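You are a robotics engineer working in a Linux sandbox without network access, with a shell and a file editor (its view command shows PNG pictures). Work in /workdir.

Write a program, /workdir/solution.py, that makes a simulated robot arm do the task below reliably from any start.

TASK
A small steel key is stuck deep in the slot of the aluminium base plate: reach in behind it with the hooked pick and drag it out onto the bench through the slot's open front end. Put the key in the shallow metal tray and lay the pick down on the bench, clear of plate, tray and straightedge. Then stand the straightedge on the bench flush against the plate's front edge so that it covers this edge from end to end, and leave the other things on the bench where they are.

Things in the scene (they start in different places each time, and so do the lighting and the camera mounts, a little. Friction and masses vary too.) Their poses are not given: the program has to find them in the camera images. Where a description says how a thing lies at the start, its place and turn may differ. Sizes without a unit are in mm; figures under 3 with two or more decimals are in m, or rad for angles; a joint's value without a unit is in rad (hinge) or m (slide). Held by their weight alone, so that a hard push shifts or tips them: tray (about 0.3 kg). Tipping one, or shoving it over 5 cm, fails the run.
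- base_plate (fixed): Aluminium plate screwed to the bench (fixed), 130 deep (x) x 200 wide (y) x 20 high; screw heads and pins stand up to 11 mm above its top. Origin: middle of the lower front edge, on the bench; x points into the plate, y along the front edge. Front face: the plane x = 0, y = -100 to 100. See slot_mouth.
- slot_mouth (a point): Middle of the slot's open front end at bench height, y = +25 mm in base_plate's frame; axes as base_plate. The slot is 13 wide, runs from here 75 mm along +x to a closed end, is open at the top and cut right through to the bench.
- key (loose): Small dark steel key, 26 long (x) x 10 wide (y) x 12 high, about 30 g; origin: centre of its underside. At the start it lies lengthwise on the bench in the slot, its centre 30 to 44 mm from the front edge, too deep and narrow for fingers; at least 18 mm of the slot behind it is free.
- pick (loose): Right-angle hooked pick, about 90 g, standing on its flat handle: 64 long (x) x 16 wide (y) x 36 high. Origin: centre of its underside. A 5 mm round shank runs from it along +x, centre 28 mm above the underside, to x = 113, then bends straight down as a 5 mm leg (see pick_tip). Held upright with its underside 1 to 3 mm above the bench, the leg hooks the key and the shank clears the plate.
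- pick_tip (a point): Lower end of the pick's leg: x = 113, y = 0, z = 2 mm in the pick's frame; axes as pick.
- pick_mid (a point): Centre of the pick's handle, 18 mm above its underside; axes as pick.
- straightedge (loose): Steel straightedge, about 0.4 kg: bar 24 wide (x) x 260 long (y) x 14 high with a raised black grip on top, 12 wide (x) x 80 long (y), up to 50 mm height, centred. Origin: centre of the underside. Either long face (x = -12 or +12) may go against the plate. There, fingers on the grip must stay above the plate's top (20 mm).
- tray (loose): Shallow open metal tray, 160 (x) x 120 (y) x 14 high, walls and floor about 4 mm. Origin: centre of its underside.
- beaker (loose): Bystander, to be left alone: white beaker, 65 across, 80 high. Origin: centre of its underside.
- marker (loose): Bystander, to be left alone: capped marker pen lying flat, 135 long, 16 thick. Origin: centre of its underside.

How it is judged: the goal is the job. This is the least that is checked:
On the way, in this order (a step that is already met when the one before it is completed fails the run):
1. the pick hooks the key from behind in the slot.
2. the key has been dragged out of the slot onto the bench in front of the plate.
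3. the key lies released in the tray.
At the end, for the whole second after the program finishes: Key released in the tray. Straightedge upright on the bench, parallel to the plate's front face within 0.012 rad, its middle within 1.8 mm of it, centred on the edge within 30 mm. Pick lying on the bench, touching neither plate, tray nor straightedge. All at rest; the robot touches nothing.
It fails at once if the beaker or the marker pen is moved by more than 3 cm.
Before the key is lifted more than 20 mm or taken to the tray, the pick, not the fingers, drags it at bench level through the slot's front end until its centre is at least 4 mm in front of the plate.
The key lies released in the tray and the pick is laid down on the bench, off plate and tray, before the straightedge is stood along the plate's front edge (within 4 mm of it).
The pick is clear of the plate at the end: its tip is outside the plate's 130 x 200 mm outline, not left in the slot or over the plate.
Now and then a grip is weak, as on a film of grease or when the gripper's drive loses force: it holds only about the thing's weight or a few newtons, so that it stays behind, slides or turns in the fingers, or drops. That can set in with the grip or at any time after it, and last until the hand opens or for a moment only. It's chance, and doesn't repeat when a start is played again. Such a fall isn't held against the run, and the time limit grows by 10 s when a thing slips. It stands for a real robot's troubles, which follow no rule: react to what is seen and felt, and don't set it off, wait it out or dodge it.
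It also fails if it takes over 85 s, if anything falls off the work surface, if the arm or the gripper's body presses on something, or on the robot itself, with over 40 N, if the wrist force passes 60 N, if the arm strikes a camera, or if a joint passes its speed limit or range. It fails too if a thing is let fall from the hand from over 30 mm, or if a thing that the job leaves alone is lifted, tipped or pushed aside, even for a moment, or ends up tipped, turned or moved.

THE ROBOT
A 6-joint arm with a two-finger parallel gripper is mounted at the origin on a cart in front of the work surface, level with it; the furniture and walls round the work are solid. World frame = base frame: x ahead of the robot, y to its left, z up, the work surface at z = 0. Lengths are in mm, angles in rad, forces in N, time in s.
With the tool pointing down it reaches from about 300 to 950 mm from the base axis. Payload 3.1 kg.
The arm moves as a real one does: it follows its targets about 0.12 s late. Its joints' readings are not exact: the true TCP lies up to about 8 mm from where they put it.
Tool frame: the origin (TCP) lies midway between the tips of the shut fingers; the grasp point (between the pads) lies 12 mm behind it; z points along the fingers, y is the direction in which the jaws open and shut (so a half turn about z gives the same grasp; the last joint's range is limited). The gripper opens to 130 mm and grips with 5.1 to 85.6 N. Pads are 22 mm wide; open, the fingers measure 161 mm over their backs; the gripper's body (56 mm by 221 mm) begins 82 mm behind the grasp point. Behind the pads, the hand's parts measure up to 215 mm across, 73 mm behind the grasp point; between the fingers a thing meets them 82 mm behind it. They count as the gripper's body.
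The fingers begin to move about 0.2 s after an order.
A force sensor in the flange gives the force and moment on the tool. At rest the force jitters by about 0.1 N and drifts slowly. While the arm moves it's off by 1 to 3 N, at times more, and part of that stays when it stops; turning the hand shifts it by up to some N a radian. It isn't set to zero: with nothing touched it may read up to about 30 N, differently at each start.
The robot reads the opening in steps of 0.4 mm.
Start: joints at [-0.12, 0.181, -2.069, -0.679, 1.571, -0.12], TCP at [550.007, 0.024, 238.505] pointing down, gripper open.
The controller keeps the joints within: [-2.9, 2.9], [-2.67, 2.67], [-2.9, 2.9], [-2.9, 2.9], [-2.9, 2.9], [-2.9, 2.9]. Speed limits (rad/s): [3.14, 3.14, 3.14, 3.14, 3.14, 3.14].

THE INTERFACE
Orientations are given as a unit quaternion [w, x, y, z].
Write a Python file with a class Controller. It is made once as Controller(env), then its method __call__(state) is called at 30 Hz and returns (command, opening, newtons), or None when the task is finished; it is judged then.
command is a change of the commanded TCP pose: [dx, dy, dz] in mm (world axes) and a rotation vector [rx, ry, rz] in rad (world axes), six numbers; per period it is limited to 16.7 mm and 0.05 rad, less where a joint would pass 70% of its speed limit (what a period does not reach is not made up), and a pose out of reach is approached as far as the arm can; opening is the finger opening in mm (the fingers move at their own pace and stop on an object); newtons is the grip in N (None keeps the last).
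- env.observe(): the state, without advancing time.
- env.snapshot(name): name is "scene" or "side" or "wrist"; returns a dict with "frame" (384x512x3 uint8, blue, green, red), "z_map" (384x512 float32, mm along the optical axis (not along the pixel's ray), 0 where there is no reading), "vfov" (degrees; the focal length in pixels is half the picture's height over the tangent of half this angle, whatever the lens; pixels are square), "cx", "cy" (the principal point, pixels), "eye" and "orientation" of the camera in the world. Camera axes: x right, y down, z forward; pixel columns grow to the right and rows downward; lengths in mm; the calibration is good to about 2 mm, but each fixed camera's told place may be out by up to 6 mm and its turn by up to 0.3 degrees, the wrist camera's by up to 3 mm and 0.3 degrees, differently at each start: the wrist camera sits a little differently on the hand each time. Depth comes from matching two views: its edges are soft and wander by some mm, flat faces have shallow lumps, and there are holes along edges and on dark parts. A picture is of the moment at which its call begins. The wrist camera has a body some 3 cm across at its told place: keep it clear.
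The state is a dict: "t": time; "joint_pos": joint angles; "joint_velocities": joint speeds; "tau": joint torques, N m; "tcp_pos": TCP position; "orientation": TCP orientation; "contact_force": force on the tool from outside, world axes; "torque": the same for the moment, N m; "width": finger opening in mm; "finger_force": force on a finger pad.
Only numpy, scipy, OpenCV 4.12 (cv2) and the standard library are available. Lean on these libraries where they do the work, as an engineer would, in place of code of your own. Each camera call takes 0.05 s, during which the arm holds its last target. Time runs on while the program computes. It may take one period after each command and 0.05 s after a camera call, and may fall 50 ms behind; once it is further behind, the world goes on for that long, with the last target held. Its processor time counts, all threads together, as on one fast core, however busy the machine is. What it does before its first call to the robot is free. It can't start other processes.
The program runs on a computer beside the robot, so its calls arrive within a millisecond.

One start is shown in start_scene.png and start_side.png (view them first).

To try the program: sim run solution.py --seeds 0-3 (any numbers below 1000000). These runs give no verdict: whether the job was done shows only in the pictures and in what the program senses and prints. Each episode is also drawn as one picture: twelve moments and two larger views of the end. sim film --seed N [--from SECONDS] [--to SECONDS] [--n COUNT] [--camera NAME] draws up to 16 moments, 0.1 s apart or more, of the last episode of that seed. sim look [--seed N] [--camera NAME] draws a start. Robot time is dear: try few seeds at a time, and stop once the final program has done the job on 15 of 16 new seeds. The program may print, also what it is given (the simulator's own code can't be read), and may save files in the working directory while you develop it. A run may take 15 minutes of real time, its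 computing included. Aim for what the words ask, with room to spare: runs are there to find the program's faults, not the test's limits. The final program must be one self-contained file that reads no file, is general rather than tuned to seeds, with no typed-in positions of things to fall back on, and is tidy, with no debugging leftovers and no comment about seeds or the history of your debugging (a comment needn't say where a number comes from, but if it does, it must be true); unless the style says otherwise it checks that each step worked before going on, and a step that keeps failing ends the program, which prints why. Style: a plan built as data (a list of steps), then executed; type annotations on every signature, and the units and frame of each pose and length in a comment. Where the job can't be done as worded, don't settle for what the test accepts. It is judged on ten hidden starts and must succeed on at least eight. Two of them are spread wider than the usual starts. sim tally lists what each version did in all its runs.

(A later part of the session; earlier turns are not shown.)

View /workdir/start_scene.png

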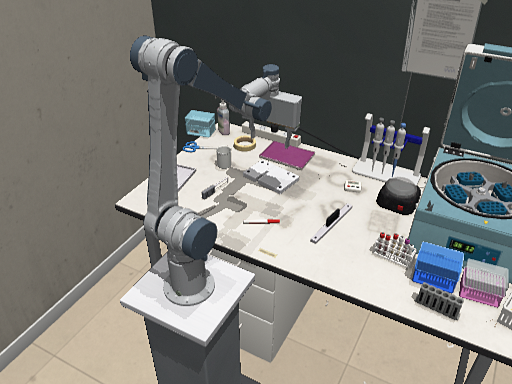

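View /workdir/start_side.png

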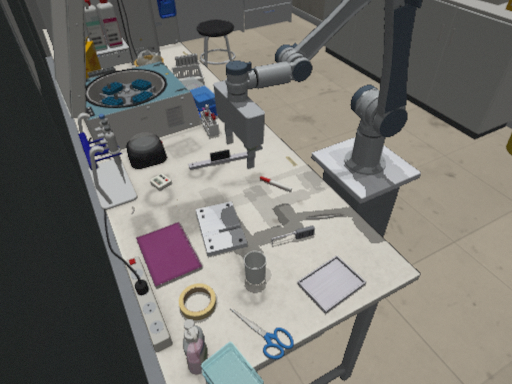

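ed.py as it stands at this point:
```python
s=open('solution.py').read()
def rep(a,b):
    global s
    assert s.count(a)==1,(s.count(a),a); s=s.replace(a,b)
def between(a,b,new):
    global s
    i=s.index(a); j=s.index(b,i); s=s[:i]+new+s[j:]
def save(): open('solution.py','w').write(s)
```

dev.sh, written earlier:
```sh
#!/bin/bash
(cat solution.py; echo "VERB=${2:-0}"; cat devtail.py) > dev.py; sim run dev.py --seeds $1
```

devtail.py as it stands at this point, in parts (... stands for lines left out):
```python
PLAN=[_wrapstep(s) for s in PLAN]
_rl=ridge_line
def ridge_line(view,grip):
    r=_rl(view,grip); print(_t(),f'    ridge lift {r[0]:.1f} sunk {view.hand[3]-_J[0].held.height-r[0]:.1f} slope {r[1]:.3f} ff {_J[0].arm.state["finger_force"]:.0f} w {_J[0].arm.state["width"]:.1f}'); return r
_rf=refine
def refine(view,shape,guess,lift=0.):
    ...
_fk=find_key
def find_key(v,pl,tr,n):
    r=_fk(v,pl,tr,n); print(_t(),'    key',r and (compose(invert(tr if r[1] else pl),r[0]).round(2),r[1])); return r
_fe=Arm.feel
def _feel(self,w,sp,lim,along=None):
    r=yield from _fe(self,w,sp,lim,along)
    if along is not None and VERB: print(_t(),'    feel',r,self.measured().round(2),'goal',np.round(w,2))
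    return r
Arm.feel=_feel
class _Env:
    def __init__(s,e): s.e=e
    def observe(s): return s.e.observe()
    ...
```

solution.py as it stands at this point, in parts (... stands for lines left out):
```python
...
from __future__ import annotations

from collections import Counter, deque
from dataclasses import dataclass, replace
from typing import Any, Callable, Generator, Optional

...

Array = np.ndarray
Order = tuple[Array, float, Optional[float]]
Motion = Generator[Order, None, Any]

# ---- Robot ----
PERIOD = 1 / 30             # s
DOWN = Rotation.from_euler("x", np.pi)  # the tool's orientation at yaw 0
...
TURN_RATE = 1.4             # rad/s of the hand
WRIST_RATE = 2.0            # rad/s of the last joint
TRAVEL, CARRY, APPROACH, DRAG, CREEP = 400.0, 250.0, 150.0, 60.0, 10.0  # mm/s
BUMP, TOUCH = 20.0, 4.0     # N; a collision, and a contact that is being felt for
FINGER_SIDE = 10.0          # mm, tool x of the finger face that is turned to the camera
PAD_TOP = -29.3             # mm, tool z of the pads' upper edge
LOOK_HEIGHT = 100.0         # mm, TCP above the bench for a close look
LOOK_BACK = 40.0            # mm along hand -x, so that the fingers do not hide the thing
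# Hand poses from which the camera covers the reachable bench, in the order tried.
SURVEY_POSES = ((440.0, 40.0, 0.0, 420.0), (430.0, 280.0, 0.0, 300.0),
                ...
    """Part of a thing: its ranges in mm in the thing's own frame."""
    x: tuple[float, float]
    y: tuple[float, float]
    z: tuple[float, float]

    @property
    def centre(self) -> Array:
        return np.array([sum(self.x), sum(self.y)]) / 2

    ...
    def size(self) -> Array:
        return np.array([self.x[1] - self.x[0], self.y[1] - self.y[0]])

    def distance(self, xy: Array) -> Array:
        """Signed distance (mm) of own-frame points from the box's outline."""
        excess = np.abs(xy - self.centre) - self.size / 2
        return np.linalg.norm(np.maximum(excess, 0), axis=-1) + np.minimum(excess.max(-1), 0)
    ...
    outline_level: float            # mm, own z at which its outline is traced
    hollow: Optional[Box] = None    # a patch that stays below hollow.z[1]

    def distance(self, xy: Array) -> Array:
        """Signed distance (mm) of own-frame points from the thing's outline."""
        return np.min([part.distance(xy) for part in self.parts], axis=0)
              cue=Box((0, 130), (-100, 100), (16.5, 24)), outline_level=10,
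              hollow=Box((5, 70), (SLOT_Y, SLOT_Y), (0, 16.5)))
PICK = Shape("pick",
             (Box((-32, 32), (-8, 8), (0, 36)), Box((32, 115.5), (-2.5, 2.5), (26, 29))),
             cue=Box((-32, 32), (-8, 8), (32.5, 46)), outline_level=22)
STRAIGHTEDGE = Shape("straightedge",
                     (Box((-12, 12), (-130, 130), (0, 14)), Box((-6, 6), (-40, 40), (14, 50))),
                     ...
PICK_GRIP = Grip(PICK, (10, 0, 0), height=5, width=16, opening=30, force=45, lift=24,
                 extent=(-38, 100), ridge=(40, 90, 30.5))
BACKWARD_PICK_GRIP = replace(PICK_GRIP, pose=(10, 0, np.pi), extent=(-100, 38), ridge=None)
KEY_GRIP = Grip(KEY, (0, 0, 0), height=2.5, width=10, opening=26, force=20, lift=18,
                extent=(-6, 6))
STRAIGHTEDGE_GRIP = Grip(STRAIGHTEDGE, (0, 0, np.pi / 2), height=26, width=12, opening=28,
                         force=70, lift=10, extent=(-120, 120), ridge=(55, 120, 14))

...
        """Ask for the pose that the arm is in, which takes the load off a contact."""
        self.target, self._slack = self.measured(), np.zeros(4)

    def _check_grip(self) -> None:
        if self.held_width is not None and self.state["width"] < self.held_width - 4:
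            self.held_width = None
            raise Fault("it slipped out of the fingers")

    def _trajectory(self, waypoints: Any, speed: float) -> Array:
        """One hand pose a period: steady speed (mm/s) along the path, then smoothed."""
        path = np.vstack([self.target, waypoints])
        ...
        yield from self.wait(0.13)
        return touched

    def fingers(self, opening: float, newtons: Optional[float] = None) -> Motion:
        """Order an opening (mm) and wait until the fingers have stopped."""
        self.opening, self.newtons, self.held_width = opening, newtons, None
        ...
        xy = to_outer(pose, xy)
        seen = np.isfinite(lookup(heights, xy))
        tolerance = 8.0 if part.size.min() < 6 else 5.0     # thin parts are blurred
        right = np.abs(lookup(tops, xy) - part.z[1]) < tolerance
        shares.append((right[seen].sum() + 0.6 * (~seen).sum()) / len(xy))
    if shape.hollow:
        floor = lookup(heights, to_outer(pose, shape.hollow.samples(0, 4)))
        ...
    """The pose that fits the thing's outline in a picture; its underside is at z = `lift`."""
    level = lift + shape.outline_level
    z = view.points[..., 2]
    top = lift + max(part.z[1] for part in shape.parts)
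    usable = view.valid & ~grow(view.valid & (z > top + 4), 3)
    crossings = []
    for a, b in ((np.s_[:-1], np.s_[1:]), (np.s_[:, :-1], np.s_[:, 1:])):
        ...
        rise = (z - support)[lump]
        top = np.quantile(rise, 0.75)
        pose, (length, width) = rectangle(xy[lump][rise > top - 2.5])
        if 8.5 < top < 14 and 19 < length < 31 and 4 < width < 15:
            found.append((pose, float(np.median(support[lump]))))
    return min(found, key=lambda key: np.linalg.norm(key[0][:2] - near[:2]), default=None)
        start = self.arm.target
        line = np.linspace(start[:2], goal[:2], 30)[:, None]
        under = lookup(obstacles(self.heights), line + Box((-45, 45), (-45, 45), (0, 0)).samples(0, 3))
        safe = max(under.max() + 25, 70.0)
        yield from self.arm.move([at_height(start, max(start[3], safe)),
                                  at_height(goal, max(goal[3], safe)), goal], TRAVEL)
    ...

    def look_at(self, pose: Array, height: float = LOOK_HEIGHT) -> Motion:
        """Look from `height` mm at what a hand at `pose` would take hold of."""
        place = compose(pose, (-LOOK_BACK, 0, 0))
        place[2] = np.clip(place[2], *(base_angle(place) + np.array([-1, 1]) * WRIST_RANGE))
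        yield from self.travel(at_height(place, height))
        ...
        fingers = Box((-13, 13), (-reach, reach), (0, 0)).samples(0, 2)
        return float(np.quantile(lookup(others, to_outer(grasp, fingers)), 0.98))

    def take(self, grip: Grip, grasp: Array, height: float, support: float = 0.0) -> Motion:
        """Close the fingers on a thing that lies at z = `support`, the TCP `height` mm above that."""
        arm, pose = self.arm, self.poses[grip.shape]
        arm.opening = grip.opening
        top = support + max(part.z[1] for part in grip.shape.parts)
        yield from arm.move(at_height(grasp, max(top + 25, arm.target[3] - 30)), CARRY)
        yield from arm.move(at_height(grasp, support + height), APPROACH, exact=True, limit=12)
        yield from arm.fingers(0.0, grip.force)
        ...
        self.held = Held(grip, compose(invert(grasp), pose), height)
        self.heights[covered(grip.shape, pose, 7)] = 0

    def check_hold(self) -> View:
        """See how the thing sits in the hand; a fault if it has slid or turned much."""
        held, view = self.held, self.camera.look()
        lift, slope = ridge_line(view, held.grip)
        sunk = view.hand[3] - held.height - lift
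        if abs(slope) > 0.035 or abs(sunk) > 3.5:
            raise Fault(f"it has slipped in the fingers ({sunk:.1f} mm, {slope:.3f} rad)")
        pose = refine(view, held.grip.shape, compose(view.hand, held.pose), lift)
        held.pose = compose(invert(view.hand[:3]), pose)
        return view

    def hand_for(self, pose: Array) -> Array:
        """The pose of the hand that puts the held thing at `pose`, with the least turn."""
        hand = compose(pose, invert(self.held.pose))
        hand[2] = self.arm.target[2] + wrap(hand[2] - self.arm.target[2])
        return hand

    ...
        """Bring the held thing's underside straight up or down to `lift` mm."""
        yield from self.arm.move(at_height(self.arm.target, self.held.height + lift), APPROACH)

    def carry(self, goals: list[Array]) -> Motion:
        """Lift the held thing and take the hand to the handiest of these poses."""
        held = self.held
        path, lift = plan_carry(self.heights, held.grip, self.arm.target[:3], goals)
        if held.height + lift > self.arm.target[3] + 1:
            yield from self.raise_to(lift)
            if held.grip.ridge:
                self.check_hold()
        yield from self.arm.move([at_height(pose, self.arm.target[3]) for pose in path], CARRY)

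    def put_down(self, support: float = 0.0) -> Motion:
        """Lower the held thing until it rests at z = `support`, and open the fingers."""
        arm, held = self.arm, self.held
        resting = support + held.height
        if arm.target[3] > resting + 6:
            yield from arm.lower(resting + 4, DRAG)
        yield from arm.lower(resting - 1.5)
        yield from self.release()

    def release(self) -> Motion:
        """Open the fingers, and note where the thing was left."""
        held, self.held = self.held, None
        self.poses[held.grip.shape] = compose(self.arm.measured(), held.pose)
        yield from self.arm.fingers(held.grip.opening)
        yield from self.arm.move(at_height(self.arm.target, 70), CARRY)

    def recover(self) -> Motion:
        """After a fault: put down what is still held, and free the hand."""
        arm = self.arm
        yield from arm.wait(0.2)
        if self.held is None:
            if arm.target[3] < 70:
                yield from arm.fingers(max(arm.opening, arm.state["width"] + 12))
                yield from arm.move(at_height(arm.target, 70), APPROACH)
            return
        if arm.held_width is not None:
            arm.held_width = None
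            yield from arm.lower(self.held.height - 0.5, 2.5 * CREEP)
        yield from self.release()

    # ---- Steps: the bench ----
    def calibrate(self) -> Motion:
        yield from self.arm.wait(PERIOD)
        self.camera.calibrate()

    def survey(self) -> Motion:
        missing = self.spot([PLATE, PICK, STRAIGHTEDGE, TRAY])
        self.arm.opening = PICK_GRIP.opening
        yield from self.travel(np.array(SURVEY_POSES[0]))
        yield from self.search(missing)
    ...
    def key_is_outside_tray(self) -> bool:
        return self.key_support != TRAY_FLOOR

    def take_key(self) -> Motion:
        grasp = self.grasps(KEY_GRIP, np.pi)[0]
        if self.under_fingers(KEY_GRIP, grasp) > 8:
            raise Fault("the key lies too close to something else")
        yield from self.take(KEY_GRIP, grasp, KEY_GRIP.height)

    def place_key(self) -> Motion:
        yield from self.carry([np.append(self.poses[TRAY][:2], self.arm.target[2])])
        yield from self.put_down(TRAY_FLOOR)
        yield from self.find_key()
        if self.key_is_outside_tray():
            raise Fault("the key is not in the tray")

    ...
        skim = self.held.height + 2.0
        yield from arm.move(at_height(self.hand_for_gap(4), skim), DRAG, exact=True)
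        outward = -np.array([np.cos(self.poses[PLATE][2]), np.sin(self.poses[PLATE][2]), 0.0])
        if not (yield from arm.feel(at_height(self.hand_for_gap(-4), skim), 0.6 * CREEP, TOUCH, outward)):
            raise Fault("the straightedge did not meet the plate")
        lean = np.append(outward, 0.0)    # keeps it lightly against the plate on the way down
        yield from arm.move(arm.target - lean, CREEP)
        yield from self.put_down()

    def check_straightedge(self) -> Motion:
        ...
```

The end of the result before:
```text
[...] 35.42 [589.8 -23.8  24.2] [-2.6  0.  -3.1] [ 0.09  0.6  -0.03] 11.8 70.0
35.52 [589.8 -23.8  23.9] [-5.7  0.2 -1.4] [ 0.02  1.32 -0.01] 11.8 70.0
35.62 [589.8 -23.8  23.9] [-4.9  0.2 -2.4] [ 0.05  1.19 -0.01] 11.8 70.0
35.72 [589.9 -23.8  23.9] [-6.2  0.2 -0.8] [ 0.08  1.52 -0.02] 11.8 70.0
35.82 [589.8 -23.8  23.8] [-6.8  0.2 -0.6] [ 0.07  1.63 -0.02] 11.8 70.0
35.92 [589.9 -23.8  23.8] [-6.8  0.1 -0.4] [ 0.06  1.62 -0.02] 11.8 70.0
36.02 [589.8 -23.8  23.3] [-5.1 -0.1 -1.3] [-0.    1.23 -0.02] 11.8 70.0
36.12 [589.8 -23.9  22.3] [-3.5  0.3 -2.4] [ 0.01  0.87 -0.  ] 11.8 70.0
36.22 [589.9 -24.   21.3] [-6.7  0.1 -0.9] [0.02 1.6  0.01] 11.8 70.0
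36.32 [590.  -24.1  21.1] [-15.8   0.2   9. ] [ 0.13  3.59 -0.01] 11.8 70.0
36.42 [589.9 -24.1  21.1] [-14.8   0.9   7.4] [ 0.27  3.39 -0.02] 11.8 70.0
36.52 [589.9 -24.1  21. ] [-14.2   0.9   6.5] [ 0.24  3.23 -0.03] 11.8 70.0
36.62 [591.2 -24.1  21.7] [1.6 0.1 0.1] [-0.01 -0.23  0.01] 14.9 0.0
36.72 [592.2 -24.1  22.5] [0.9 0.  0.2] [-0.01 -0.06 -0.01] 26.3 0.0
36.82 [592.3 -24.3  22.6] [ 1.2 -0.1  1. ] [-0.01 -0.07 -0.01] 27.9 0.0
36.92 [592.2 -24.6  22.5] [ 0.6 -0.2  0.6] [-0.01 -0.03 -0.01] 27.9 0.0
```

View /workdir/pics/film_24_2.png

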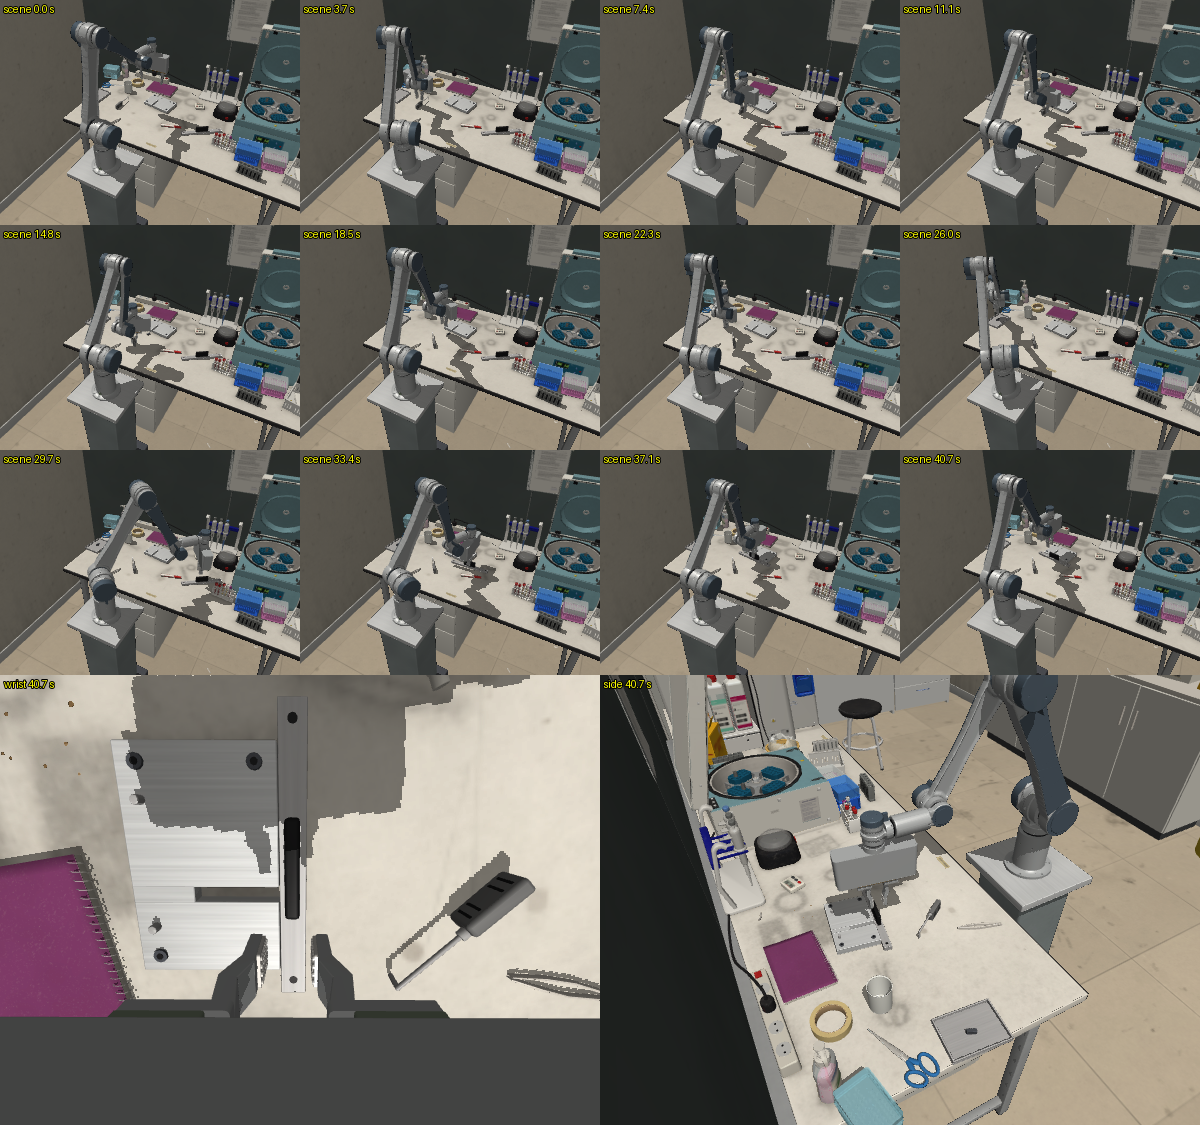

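```bash
cd /workdir; python3 - <<'E'
from ed import *
between("    def _check_grip","    def _trajectory",'''    def grip_is_weak(self) -> bool:
        """Whether the fingers press on the held thing with much less than was ordered."""
        return self.held_width is not None and self.state["finger_force"] < 0.5 * self.newtons

    def _check_grip(self) -> None:
        if self.held_width is not None and self.state["width"] < self.held_width - 4:
            self.held_width = None
            raise Fault("it slipped out of the fingers")

''')
between("    def feel(","    def fingers(",'''    def _follow(self, waypoints: Any, speed: float, until: Watch, limit: float) -> Motion:
        """Follow hand poses; return True as soon as `until` holds. Over `limit` N is a fault."""
        rest, start_yaw = np.mean(self._forces, axis=0), self.target[2]
        for target in self._trajectory(waypoints, speed):
            yield self._order(target)
            self._check_grip()
            change = (self._forces[-1] + self._forces[-2]) / 2 - rest
            if until(change):
                return True
            # Turning the hand shifts the reading by some N a radian.
            if np.linalg.norm(change) > limit + 8 * abs(target[2] - start_yaw):
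                self.halt()
                raise Fault("the hand met something in its way")
        return False

    def move(self, waypoints: Any, speed: float, exact: bool = False, limit: float = BUMP,
             until: Watch = lambda force: False) -> Motion:
        """Follow hand poses at `speed` mm/s and come to rest; True if `until` cut it short."""
        self.target, self._slack = self.target + self._slack, np.zeros(4)
        stopped = yield from self._follow(waypoints, speed, until, limit)
        yield from self.settle()
        if exact:
            yield from self.trim()
        return stopped

    def feel(self, goal: Array, speed: float, normal: Array) -> Motion:
        """Go towards a hand pose; stop and return True if pushed along `normal` (bench frame)."""
        touched = yield from self._follow(goal, speed, lambda force: force @ normal > TOUCH, BUMP)
        if touched:
            self.halt()
        yield from self.wait(0.13)
        return touched

    def lower(self, z: float, speed: float = CREEP) -> Motion:
        """Go straight down to TCP height z (mm); stop and return True on contact."""
        return (yield from self.feel(at_height(self.target, z), speed, np.array([0.0, 0.0, 1.0])))

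''')
rep("Motion = Generator[Order, None, Any]\n","Motion = Generator[Order, None, Any]\nWatch = Callable[[Array], bool]     # is given the change in wrist force (N, bench axes)\n")
rep("BUMP, TOUCH = 20.0, 4.0     # N; a collision, and a contact that is being felt for\n","BUMP, TOUCH = 20.0, 3.5     # N; a collision, and a contact that is being felt for\nLIGHTER = 2.3               # N; a loss of carried weight that is worth a look\n")
rep("""    z: tuple[float, float]

""","""    z: tuple[float, float]
    play: float = 0.0   # mm higher that its top may be when the thing is propped up

""")
rep("""             (Box((-32, 32), (-8, 8), (0, 36)), Box((32, 115.5), (-2.5, 2.5), (26, 29))),
""","""             (Box((-32, 32), (-8, 8), (0, 36), play=5),
              Box((32, 115.5), (-2.5, 2.5), (26, 29), play=13)),
""")
rep("""        right = np.abs(lookup(tops, xy) - part.z[1]) < tolerance
""","""        excess = lookup(tops, xy) - part.z[1]
        right = (excess > -tolerance) & (excess < tolerance + part.play)
""")
rep("force=20, lift=18,\n                extent=(-6, 6))\n","force=20, lift=26,\n                extent=(-6, 6))\nENDWISE_KEY_GRIP = replace(KEY_GRIP, pose=(0, 0, np.pi / 2), width=26, opening=38)\n")
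rep("and 4 < width < 15","and 6.5 < width < 15")
rep("place = compose(pose, (-LOOK_BACK, 0, 0))","place = compose(pose, (-LOOK_BACK * height, 0, 0))")
rep("LOOK_BACK = 40.0            # mm along hand -x, so that the fingers do not hide the thing","LOOK_BACK = 0.4             # mm along hand -x per mm of height, so that the fingers hide nothing")
between("    def check_hold(","    def hand_for(",'''    def check_hold(self) -> View:
        """See how the thing sits in the hand; a fault if it is loose, or has slid or turned."""
        held, view = self.held, self.camera.look()
        if self.arm.grip_is_weak():
            raise Fault("the fingers have lost their force")
        if held.grip.ridge:
            lift, slope = ridge_line(view, held.grip)
            sunk = view.hand[3] - held.height - lift
            if abs(slope) > 0.035 or abs(sunk) > 3.5:
                raise Fault(f"it has slipped in the fingers ({sunk:.1f} mm, {slope:.3f} rad)")
            pose = refine(view, held.grip.shape, compose(view.hand, held.pose), lift)
            held.pose = compose(invert(view.hand[:3]), pose)
        return view

''')
between("    def carry(","    def release(",'''    def carry(self, goals: list[Array]) -> Motion:
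        """Lift the held thing and take the hand to the handiest of these poses.

        If the grip feels wrong on the way, the hand stops over bare bench and looks.
        """
        arm, held = self.arm, self.held
        room = clearance(obstacles(self.heights) > 0)

        def doubtful(force: Array) -> bool:
            return ((force[2] > LIGHTER or arm.grip_is_weak())
                    and lookup(room, to_outer(arm.target, held.grip.footprint())).min() > 20)

        for _ in range(MAX_FAILURES):
            path, lift = plan_carry(self.heights, held.grip, arm.target[:3], goals)
            if held.height + lift > arm.target[3] + 2.5:
                yield from self.raise_to(lift)
                self.check_hold()
            level_path = [at_height(pose, arm.target[3]) for pose in path]
            if not (yield from arm.move(level_path, CARRY, until=doubtful)):
                return
            self.check_hold()
        raise Fault("the grip keeps feeling wrong")

    def put_down(self, support: float = 0.0) -> Motion:
        """Lower the held thing until it rests at z = `support`, and open the fingers."""
        arm, held = self.arm, self.held
        resting, touched = support + held.height, False
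        if arm.target[3] > resting + 6:
            touched = yield from arm.lower(resting + 4, DRAG)
        yield from arm.lower(resting - 2.5, 2 * CREEP if touched else CREEP)
        yield from self.release()
        shape = held.grip.shape
        self.heights[covered(shape, self.poses[shape], 1)] = support + shape.top

''')
rep('''        resting, touched = support + held.height, False
        if arm.target[3] > resting + 6:
            touched = yield from arm.lower(resting + 4, DRAG)
        yield from arm.lower(resting - 2.5, 2 * CREEP if touched else CREEP)
''','''        resting = support + held.height
        if arm.target[3] > resting + 6:
            yield from arm.lower(resting + 4, DRAG)
        yield from arm.lower(resting - 2.5)
''')
rep('''    def distance(self, xy: Array) -> Array:
        """Signed distance (mm) of own-frame points from the thing's outline."""''','''    @property
    def top(self) -> float:
        """Its height in mm."""
        return max(part.z[1] for part in self.parts)

    def distance(self, xy: Array) -> Array:
        """Signed distance (mm) of own-frame points from the thing's outline."""''')
rep("""    top = lift + max(part.z[1] for part in shape.parts)
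    usable = view.valid & ~grow(view.valid & (z > top + 4), 3)""","""    ceiling = lift + max(part.z[1] + part.play for part in shape.parts) + 4
    usable = view.valid & ~grow(view.valid & (z > ceiling), 3)""")
rep("        top = support + max(part.z[1] for part in grip.shape.parts)\n","        top = support + grip.shape.top\n")
between("    def recover(","    # ---- Steps: the bench",'''    def recover(self) -> Motion:
        """After a fault: put down what is still held, and free the hand."""
        arm, held = self.arm, self.held
        yield from arm.wait(0.2)
        if held is None:
            if arm.target[3] < CLEAR_HEIGHT - 5:
                yield from arm.fingers(max(arm.opening, arm.state["width"] + 12))
                yield from arm.move(at_height(arm.target, CLEAR_HEIGHT), APPROACH)
            return
        if arm.held_width is not None and held.grip is PICK_GRIP:
            tip = compose(compose(arm.target, held.pose), PICK_TIP)
            x, y = to_inner(self.poses[PLATE], tip)
            if x > -5 and abs(y - SLOT_Y) < 15:     # it must not be left leaning on the plate
                with suppress(Fault):
                    back = self.hand_for_tip(DRAG_END_X, y)
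                    yield from arm.move(at_height(back, arm.target[3]), DRAG)
        if arm.held_width is not None:
            with suppress(Fault):
                yield from arm.lower(held.height - 0.5, 2.5 * CREEP)
        yield from self.release()

''')
rep("at_height(self.arm.target, 70), CARRY","at_height(self.arm.target, CLEAR_HEIGHT), CARRY")
rep("safe = max(under.max() + 25, 70.0)","safe = max(under.max() + 25, CLEAR_HEIGHT)")
rep("LOOK_HEIGHT = 100.0 ","CLEAR_HEIGHT = 70.0         # mm, least TCP height at which the empty hand travels\nLOOK_HEIGHT = 100.0 ")
rep("from dataclasses","from contextlib import suppress\nfrom dataclasses")
between("    def take_key(","    def place_key(",'''    def take_key(self) -> Motion:
        """Grip the key by its sides or its ends, off centre if need be, where the fingers fit."""
        for grip in (KEY_GRIP, ENDWISE_KEY_GRIP):
            for shift in (0, 8, -8):
                grasp = compose(self.grasps(grip, np.pi)[0], (shift, 0, 0))
                if self.under_fingers(grip, grasp) < 6:
                    yield from self.take(grip, grasp, grip.height)
                    return
        raise Fault("the key lies too close to something else")

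''')
rep("""        if not (yield from arm.feel(at_height(self.hand_for_gap(-4), skim), 0.6 * CREEP, TOUCH, outward)):
""","""        if not (yield from arm.feel(at_height(self.hand_for_gap(-4), skim), 0.6 * CREEP, outward)):
""")
rep("""        lean = np.append(outward, 0.0)    # keeps it lightly against the plate on the way down
        yield from arm.move(arm.target - lean, CREEP)
""","""        # Lean on the plate a little, so that it stays in touch on the way down.
        yield from arm.move(arm.target - 0.5 * np.append(outward, 0.0), CREEP)
""")
# take(): no support needed
rep('''    def take(self, grip: Grip, grasp: Array, height: float, support: float = 0.0) -> Motion:
        """Close the fingers on a thing that lies at z = `support`, the TCP `height` mm above that."""''','''    def take(self, grip: Grip, grasp: Array, height: float) -> Motion:
        """Close the fingers on a thing on the bench, with the TCP `height` mm above `grasp`."""''')
rep("""        top = support + grip.shape.top
        yield from arm.move(at_height(grasp, max(top + 25, arm.target[3] - 30)), CARRY)
        yield from arm.move(at_height(grasp, support + height), APPROACH, exact=True, limit=12)
""","""        yield from self.travel(at_height(grasp, grip.shape.top + 20))
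        yield from arm.move(at_height(grasp, height), APPROACH, exact=True, limit=12)
""")
save()
t=open('devtail.py').read()
a=t.index("_fe=Arm.feel"); b=t.index("class _Env")
t=t[:a]+'''_fe=Arm.feel
def _feel(self,w,sp,n):
    r=yield from _fe(self,w,sp,n)
    if VERB: print(_t(),'    feel',r,self.measured().round(2),'goal',np.round(w,2))
    return r
Arm.feel=_feel
'''+t[b:]
t=t.replace("r=_rl(view,grip); print(","r=_rl(view,grip); (VERB or abs(r[1])>.02) and print(")
open('devtail.py','w').write(t)
E
./dev.sh 10-17 0
```

```text
seed 10: ran (51.15 s, 0.2 s of it while the program computed)
  peaks (forces smoothed over 0.04 s; joint_speed as a share of its limit): {'wrist_N': 17.92, 'joint_speed': 0.5}
  printed:
    0.0 > calibrate the camera
    0.0 > survey the bench
    1.2 > find the pick
    2.8     key None
    2.8 > take the pick
    5.1 > hook the key
    5.1     carry [425.2 212.4   0.9] [463.5 116.9   0.4] [501.8 -28.7  -0.1] lift 24
    5.7 s: 'hook the key' failed: the fingers have lost their force
    8.4 > find the pick
    9.1     key None
    9.1 > take the pick
    11.5 > hook the key
    11.5     carry [425.9 211.1   0.9] [463.8 116.2   0.4] [501.8 -28.7  -0.1] lift 24
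    17.0 > drag the key out
    20.0     key (array([-35.96,  27.29,  -3.34]), 0.0)
    20.0 > lay the pick down
    20.0     carry [512.2  -0.1  -0.1] [467.2  37.4  -0.1] [422.2  74.9  -0.1] lift 24
    23.7 > find the key
    24.8     key (array([-34.92,  27.87,  -3.34]), 0.0)
    24.8 > take the key
    26.9 > put the key in the tray
    26.9     carry [596.4 -34.1  -0.3] [516.  309.2  -0.3] [485.5 452.6  -0.3] lift 26
    27.2 s: 'put the key in the tray' failed: it slipped out of the fingers
    28.7 > find the key
    29.3     key (array([-36.05,  27.54,  -3.35]), 0.0)
    29.3 > take the key
    31.5 > put the key in the tray
    31.5     carry [595.2 -34.3  -0.4] [515.4 259.1  -0.4] [485.5 452.6  -0.4] lift 26
    38.0     key (array([ 2.09, -0.63,  2.68]), 4.0)
    38.0 > take the straightedge
    42.8 > stand it against the plate
    42.8     carry [ 416.5 -318.7   -1.9] [ 527.  -139.8   -1.8] [587.4 -61.   -1.7] lift 10
    49.0 > check that it is flush
    straightedge: gap 0.0 mm, skew 0.0002 rad, -1.0 mm off centre
    49.7 s: done
    runs/1799221798.91.pkl
seed 11: ran (52.13 s, 0.33 s of it while the program computed)
  peaks (forces smoothed over 0.04 s; joint_speed as a share of its limit): {'wrist_N': 21.65, 'joint_speed': 0.59}
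  printed:
    0.0 > calibrate the camera
    0.0 > survey the bench
    1.2 > find the pick
    3.4     key None
    3.4 > take the pick
    5.7 > hook the key
    5.7     carry [542.3 206.9   2.2] [453.4  65.3   1. ] [464.4  23.7  -0.2] lift 24
    6.2 s: 'hook the key' failed: it has slipped in the fingers (22.8 mm, 0.006 rad)
    8.1 > find the pick
    8.8     key None
    8.8 > take the pick
    11.2 > hook the key
    11.2     carry [544.2 207.    2.2] [454.3  65.3   1. ] [464.4  23.7  -0.2] lift 24
    17.4 > drag the key out
    20.4     key (array([-37.85,  32.63,  -3.71]), 0.0)
    20.4 > lay the pick down
    20.4     carry [474.1  52.7  -0.2] [429.1  67.7   0. ] [384.1  82.7   0.2] lift 24
    24.1 > find the key
    25.5     key (array([-37.01,  33.19,  -3.72]), 0.0)
    25.5 > take the key
    27.7 > put the key in the tray
    27.7     carry [557.2  19.3  -0.8] [484.6 273.2  -0.8] [462.  377.   -0.8] lift 26
    28.8 s: 'put the key in the tray' failed: it slipped out of the fingers
    30.2 > find the key
    30.9     key (array([-46.23,  49.06,  -3.78]), 0.0)
    30.9 > take the key
    33.1 > put the key in the tray
    33.1     carry [551.2  36.7  -0.8] [506.6 206.8  -0.8] [462.  377.   -0.8] lift 26
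    39.0     key (array([-1.93,  0.94, -0.85]), 4.0)
    39.0 > take the straightedge
    43.5 > stand it against the plate
    43.5     carry [ 507.2 -244.    -0.3] [ 502.6 -128.4   -1. ] [548.  -12.7  -1.8] lift 10
    50.0 > check that it is flush
    straightedge: gap -0.3 mm, skew -0.0018 rad, 0.5 mm off centre
    50.6 s: done
    runs/1799221809.31.pkl
seed 12: ran (42.08 s, 0.2 s of it while the program computed)
  peaks (forces smoothed over 0.04 s; joint_speed as a share of its limit): {'wrist_N': 23.11, 'joint_speed': 0.62}
  printed:
    0.0 > calibrate the camera
    0.0 > survey the bench
    1.2 > find the pick
    4.2     key None
    4.2 > take the pick
    6.4 > hook the key
    6.4     carry [505.4 336.6   3. ] [438.4 177.5   1.4] [421.5  18.4  -0.1] lift 24
    12.8 > drag the key out
    15.8     key (array([-35.91,  20.82,  -6.1 ]), 0.0)
    15.8 > lay the pick down
    15.8     carry [431.7  44.6  -0.1] [394.2  59.6   0.1] [356.7  74.6   0.3] lift 24
    19.4 > find the key
    20.3     key (array([-35.59,  21.03,  -6.11]), 0.0)
    20.3 > take the key
    22.5 > put the key in the tray
    22.5     carry [514.9   4.7   0. ] [485.2 281.1   0. ] [505.5 457.4   0. ] lift 26
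    29.0     key (array([-1.58,  0.57, -3.01]), 4.0)
    29.0 > take the straightedge
    33.5 > stand it against the plate
    33.5     carry [ 357.3 -211.6   -0.4] [ 432.5 -113.6   -1. ] [507.7 -15.6  -1.7] lift 10
    40.0 > check that it is flush
    straightedge: gap -0.5 mm, skew -0.0009 rad, -0.9 mm off centre
    40.6 s: done
    runs/1799221784.49.pkl
seed 13: ran (41.23 s, 0.15 s of it while the program computed)
  peaks (forces smoothed over 0.04 s; joint_speed as a share of its limit): {'wrist_N': 22.46, 'joint_speed': 0.49}
  printed:
    0.0 > calibrate the camera
    0.0 > survey the bench
    3.1 > find the pick
    4.3     key None
    4.3 > take the pick
    6.6 > hook the key
    6.6     carry [405.  257.9   0.5] [422.5 227.3   0.2] [439.9 196.8  -0.1] lift 24
    10.9 > drag the key out
    14.0     key (array([-36.64,  25.2 ,  -6.17]), 0.0)
    14.0 > lay the pick down
    14.0     carry [448.2 216.3  -0.1] [403.2 246.3  -0.1] [358.2 276.3  -0.1] lift 24
    17.7 > find the key
    18.9     key (array([-36.49,  25.97,  -6.18]), 0.0)
    18.9 > take the key
    21.1 > put the key in the tray
    21.1     carry [532.4 184.    0. ] [506.7 303.5   0. ] [481. 423.   0.] lift 26
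    26.4     key (array([-1.41, -0.05, -3.13]), 4.0)
    26.4 > take the straightedge
    31.3 > stand it against the plate
    31.3     carry [ 475.6 -399.7   -0.3] [ 476.  -120.6    1.5] [526.4 158.5   1.5] lift 10
    39.1 > check that it is flush
    straightedge: gap -0.0 mm, skew -0.0002 rad, 0.7 mm off centre
    39.8 s: done
    runs/1799221787.21.pkl
seed 14: ran (49.23 s, 0.38 s of it while the program computed)
  peaks (forces smoothed over 0.04 s; joint_speed as a share of its limit): {'wrist_N': 27.23, 'joint_speed': 0.59}
  printed:
    0.0 > calibrate the camera
    0.0 > survey the bench
    1.2 > find the pick
    2.8     key None
    2.8 > take the pick
    5.1 > hook the key
    5.1     carry [471.3 244.6   1. ] [439.   18.5   0.1] [456.7 -57.5   0.1] lift 24
    10.3 > drag the key out
    13.3     key (array([-36.79,  21.05,  -6.25]), 0.0)
    13.3 > lay the pick down
    13.3     carry [460.3 -31.7   0.1] [407.8   5.8   0.1] [355.3  43.3   0.1] lift 24
    17.2 > find the key
    18.2     key (array([-36.23,  21.46,  -6.26]), 0.0)
    18.2 > take the key
    20.4 > put the key in the tray
    20.4     carry [549.4 -47.5   0.2] [495.6 175.5   0.2] [491.7 448.5   0.2] lift 26
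    27.1     key (array([-0.56,  0.79, -2.85]), 4.0)
    27.1 > take the straightedge
    31.5 > stand it against the plate
    31.5     carry [ 538.3 -234.1   -0.4] [ 518.5 -151.7   -0.9] [548.7 -69.3  -1.4] lift 10
    37.0 > check that it is flush
    37.7 s: 'check that it is flush' failed: it is not flush: gap 2.7 mm, skew -0.0014 rad, -1.0 mm off centre
    38.0 > take the straightedge
    40.9 > stand it against the plate
    40.9     carry [575.2 -66.4  -1.4] [562.4 -67.4  -1.4] [549.7 -68.4  -1.4] lift 28
    47.0 > check that it is flush
    straightedge: gap 0.1 mm, skew -0.0023 rad, -3.6 mm off centre
    47.7 s: done
    runs/1799221829.86.pkl
seed 15: ran (56.45 s, 0.27 s of it while the program computed)
  peaks (forces smoothed over 0.04 s; joint_speed as a share of its limit): {'wrist_N': 20.86, 'joint_speed': 0.58}
  printed:
    0.0 > calibrate the camera
    0.0 > survey the bench
    1.2 > find the pick
    3.1     key None
    3.1 > take the pick
    5.5 > hook the key
    5.5     carry [434.7 241.2  -1.8] [418.5 179.   -1. ] [452.3 166.7  -0.2] lift 24
    11.3 > drag the key out
    14.4     key (array([-37.03,  26.67,  -3.14]), 0.0)
    14.4 > lay the pick down
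    14.4     carry [462.6 186.2  -0.2] [402.6 208.7  -0.2] [342.6 231.2  -0.2] lift 24
    18.1 > find the key
    19.2     key (array([-36.54,  27.39,  -3.15]), 0.0)
    19.2 > take the key
    21.4 > put the key in the tray
    21.4     carry [542.8 148.   -0.2] [466.  271.9  -0.2] [389.3 395.9  -0.2] lift 26
    22.0 s: 'put the key in the tray' failed: the fingers have lost their force
    24.8 > find the key
    25.5     key (array([-36.13,  26.59,  -3.16]), 0.0)
    25.5 > take the key
    27.7 > put the key in the tray
    27.7     carry [543.1 147.1  -0.2] [466.2 271.5  -0.2] [389.3 395.9  -0.2] lift 26
    28.0 s: 'put the key in the tray' failed: it slipped out of the fingers
    29.4 > find the key
    30.1     key (array([-36.14,  27.08,  -3.18]), 0.0)
    30.1 > take the key
    32.3 > put the key in the tray
    32.3     carry [543.1 147.6  -0.2] [466.2 271.8  -0.2] [389.3 395.9  -0.2] lift 26
    37.9     key (array([ 1.46, -0.69,  2.8 ]), 4.0)
    37.9 > take the straightedge
    42.4 > stand it against the plate
    42.4     carry [ 478.6 -204.7   -0.7] [506.5  33.5  -1.8] [534.4 121.7  -1.8] lift 10
    42.9 s: 'stand it against the plate' failed: the fingers have lost their force
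    44.6 > take the straightedge
    47.5 > stand it against the plate
    47.5     carry [ 478.7 -204.7   -0.7] [506.5  33.5  -1.8] [534.4 121.7  -1.8] lift 10
    54.3 > check that it is flush
    straightedge: gap -0.4 mm, skew -0.0024 rad, 0.4 mm off centre
    55.0 s: done
    runs/1799221849.93.pkl
seed 16: ran (51.36 s, 0.23 s of it while the program computed)
  peaks (forces smoothed over 0.04 s; joint_speed as a share of its limit): {'wrist_N': 25.0, 'joint_speed': 0.47}
  printed:
    0.0 > calibrate the camera
    0.0 > survey the bench
    1.2 > find the pick
    2.9     key None
    2.9 > turn the pick
    5.3     carry [424.6 309.    0.6] [399.6 284.    0.1] [424.6 309.   -0.4] lift 24
    12.5     key None
    12.5 > take the pick
    14.9 > hook the key
    14.9     carry [426.8 308.7   2.7] [442.  166.3   1.3] [457.2 -26.   -0. ] lift 24
    21.5 > drag the key out
    24.5     key (array([-39.58,  19.9 ,  -6.04]), 0.0)
    24.5 > lay the pick down
    24.5     carry [463.9   3.8  -0.1] [418.9  33.8  -0.1] [373.9  63.8  -0.1] lift 24
    28.3 > find the key
    29.4     key (array([-38.53,  20.11,  -6.04]), 0.0)
    29.4 > take the key
    31.7 > put the key in the tray
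    31.7     carry [548.2 -31.5   0.2] [507.8 248.6   0.2] [517.3 428.8   0.2] lift 26
    38.0     key (array([-0.46,  0.03, -2.92]), 4.0)
    38.0 > take the straightedge
    42.5 > stand it against the plate
    42.5     carry [ 525.4 -292.7    0.1] [ 460.4 -247.1    0.8] [545.4 -51.5   1.5] lift 10
    49.2 > check that it is flush
    straightedge: gap -0.3 mm, skew -0.0004 rad, 0.4 mm off centre
    49.9 s: done
    runs/1799221845.58.pkl
seed 17: ran (39.67 s, 0.15 s of it while the program computed)
  peaks (forces smoothed over 0.04 s; joint_speed as a share of its limit): {'wrist_N': 21.5, 'joint_speed': 0.59}
  printed:
    0.0 > calibrate the camera
    0.0 > survey the bench
    1.2 > find the pick
    2.7     key None
    2.7 > take the pick
    5.1 > hook the key
    5.1     carry [502.1 146.1   0.8] [470.4  71.    0.3] [488.7  -4.1  -0.1] lift 24
    9.6 > drag the key out
    12.6     key (array([-36.38,  21.58,  -6.17]), 0.0)
    12.6 > lay the pick down
    12.6     carry [496.4  19.   -0.1] [451.4  49.   -0.1] [406.4  79.   -0.1] lift 24
    16.3 > find the key
    17.5     key (array([-35.89,  21.7 ,  -6.18]), 0.0)
    17.5 > take the key
    19.8 > put the key in the tray
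    19.8     carry [581.1 -14.3   0. ] [522.  266.7   0. ] [512.9 447.8   0. ] lift 26
    26.1     key (array([-1.16,  0.57, -2.96]), 4.0)
    26.1 > take the straightedge
    30.9 > stand it against the plate
    30.9     carry [ 381.  -200.6    1.6] [ 503.4 -143.1    1.6] [575.7 -35.7   1.5] lift 24
    37.5 > check that it is flush
    straightedge: gap -0.6 mm, skew -0.0008 rad, -0.5 mm off centre
    38.2 s: done
    runs/1799221842.90.pkl
seed 10 drawn, picture: /workdir/pics/film_32_10.png
seed 11 drawn, picture: /workdir/pics/film_32_11.png
seed 12 drawn, picture: /workdir/pics/film_32_12.png
seed 13 drawn, picture: /workdir/pics/film_32_13.png
seed 14 drawn, picture: /workdir/pics/film_32_14.png
seed 15 drawn, picture: /workdir/pics/film_32_15.png
seed 16 drawn, picture: /workdir/pics/film_32_16.png
seed 17 drawn, picture: /workdir/pics/film_32_17.png
8 run
```

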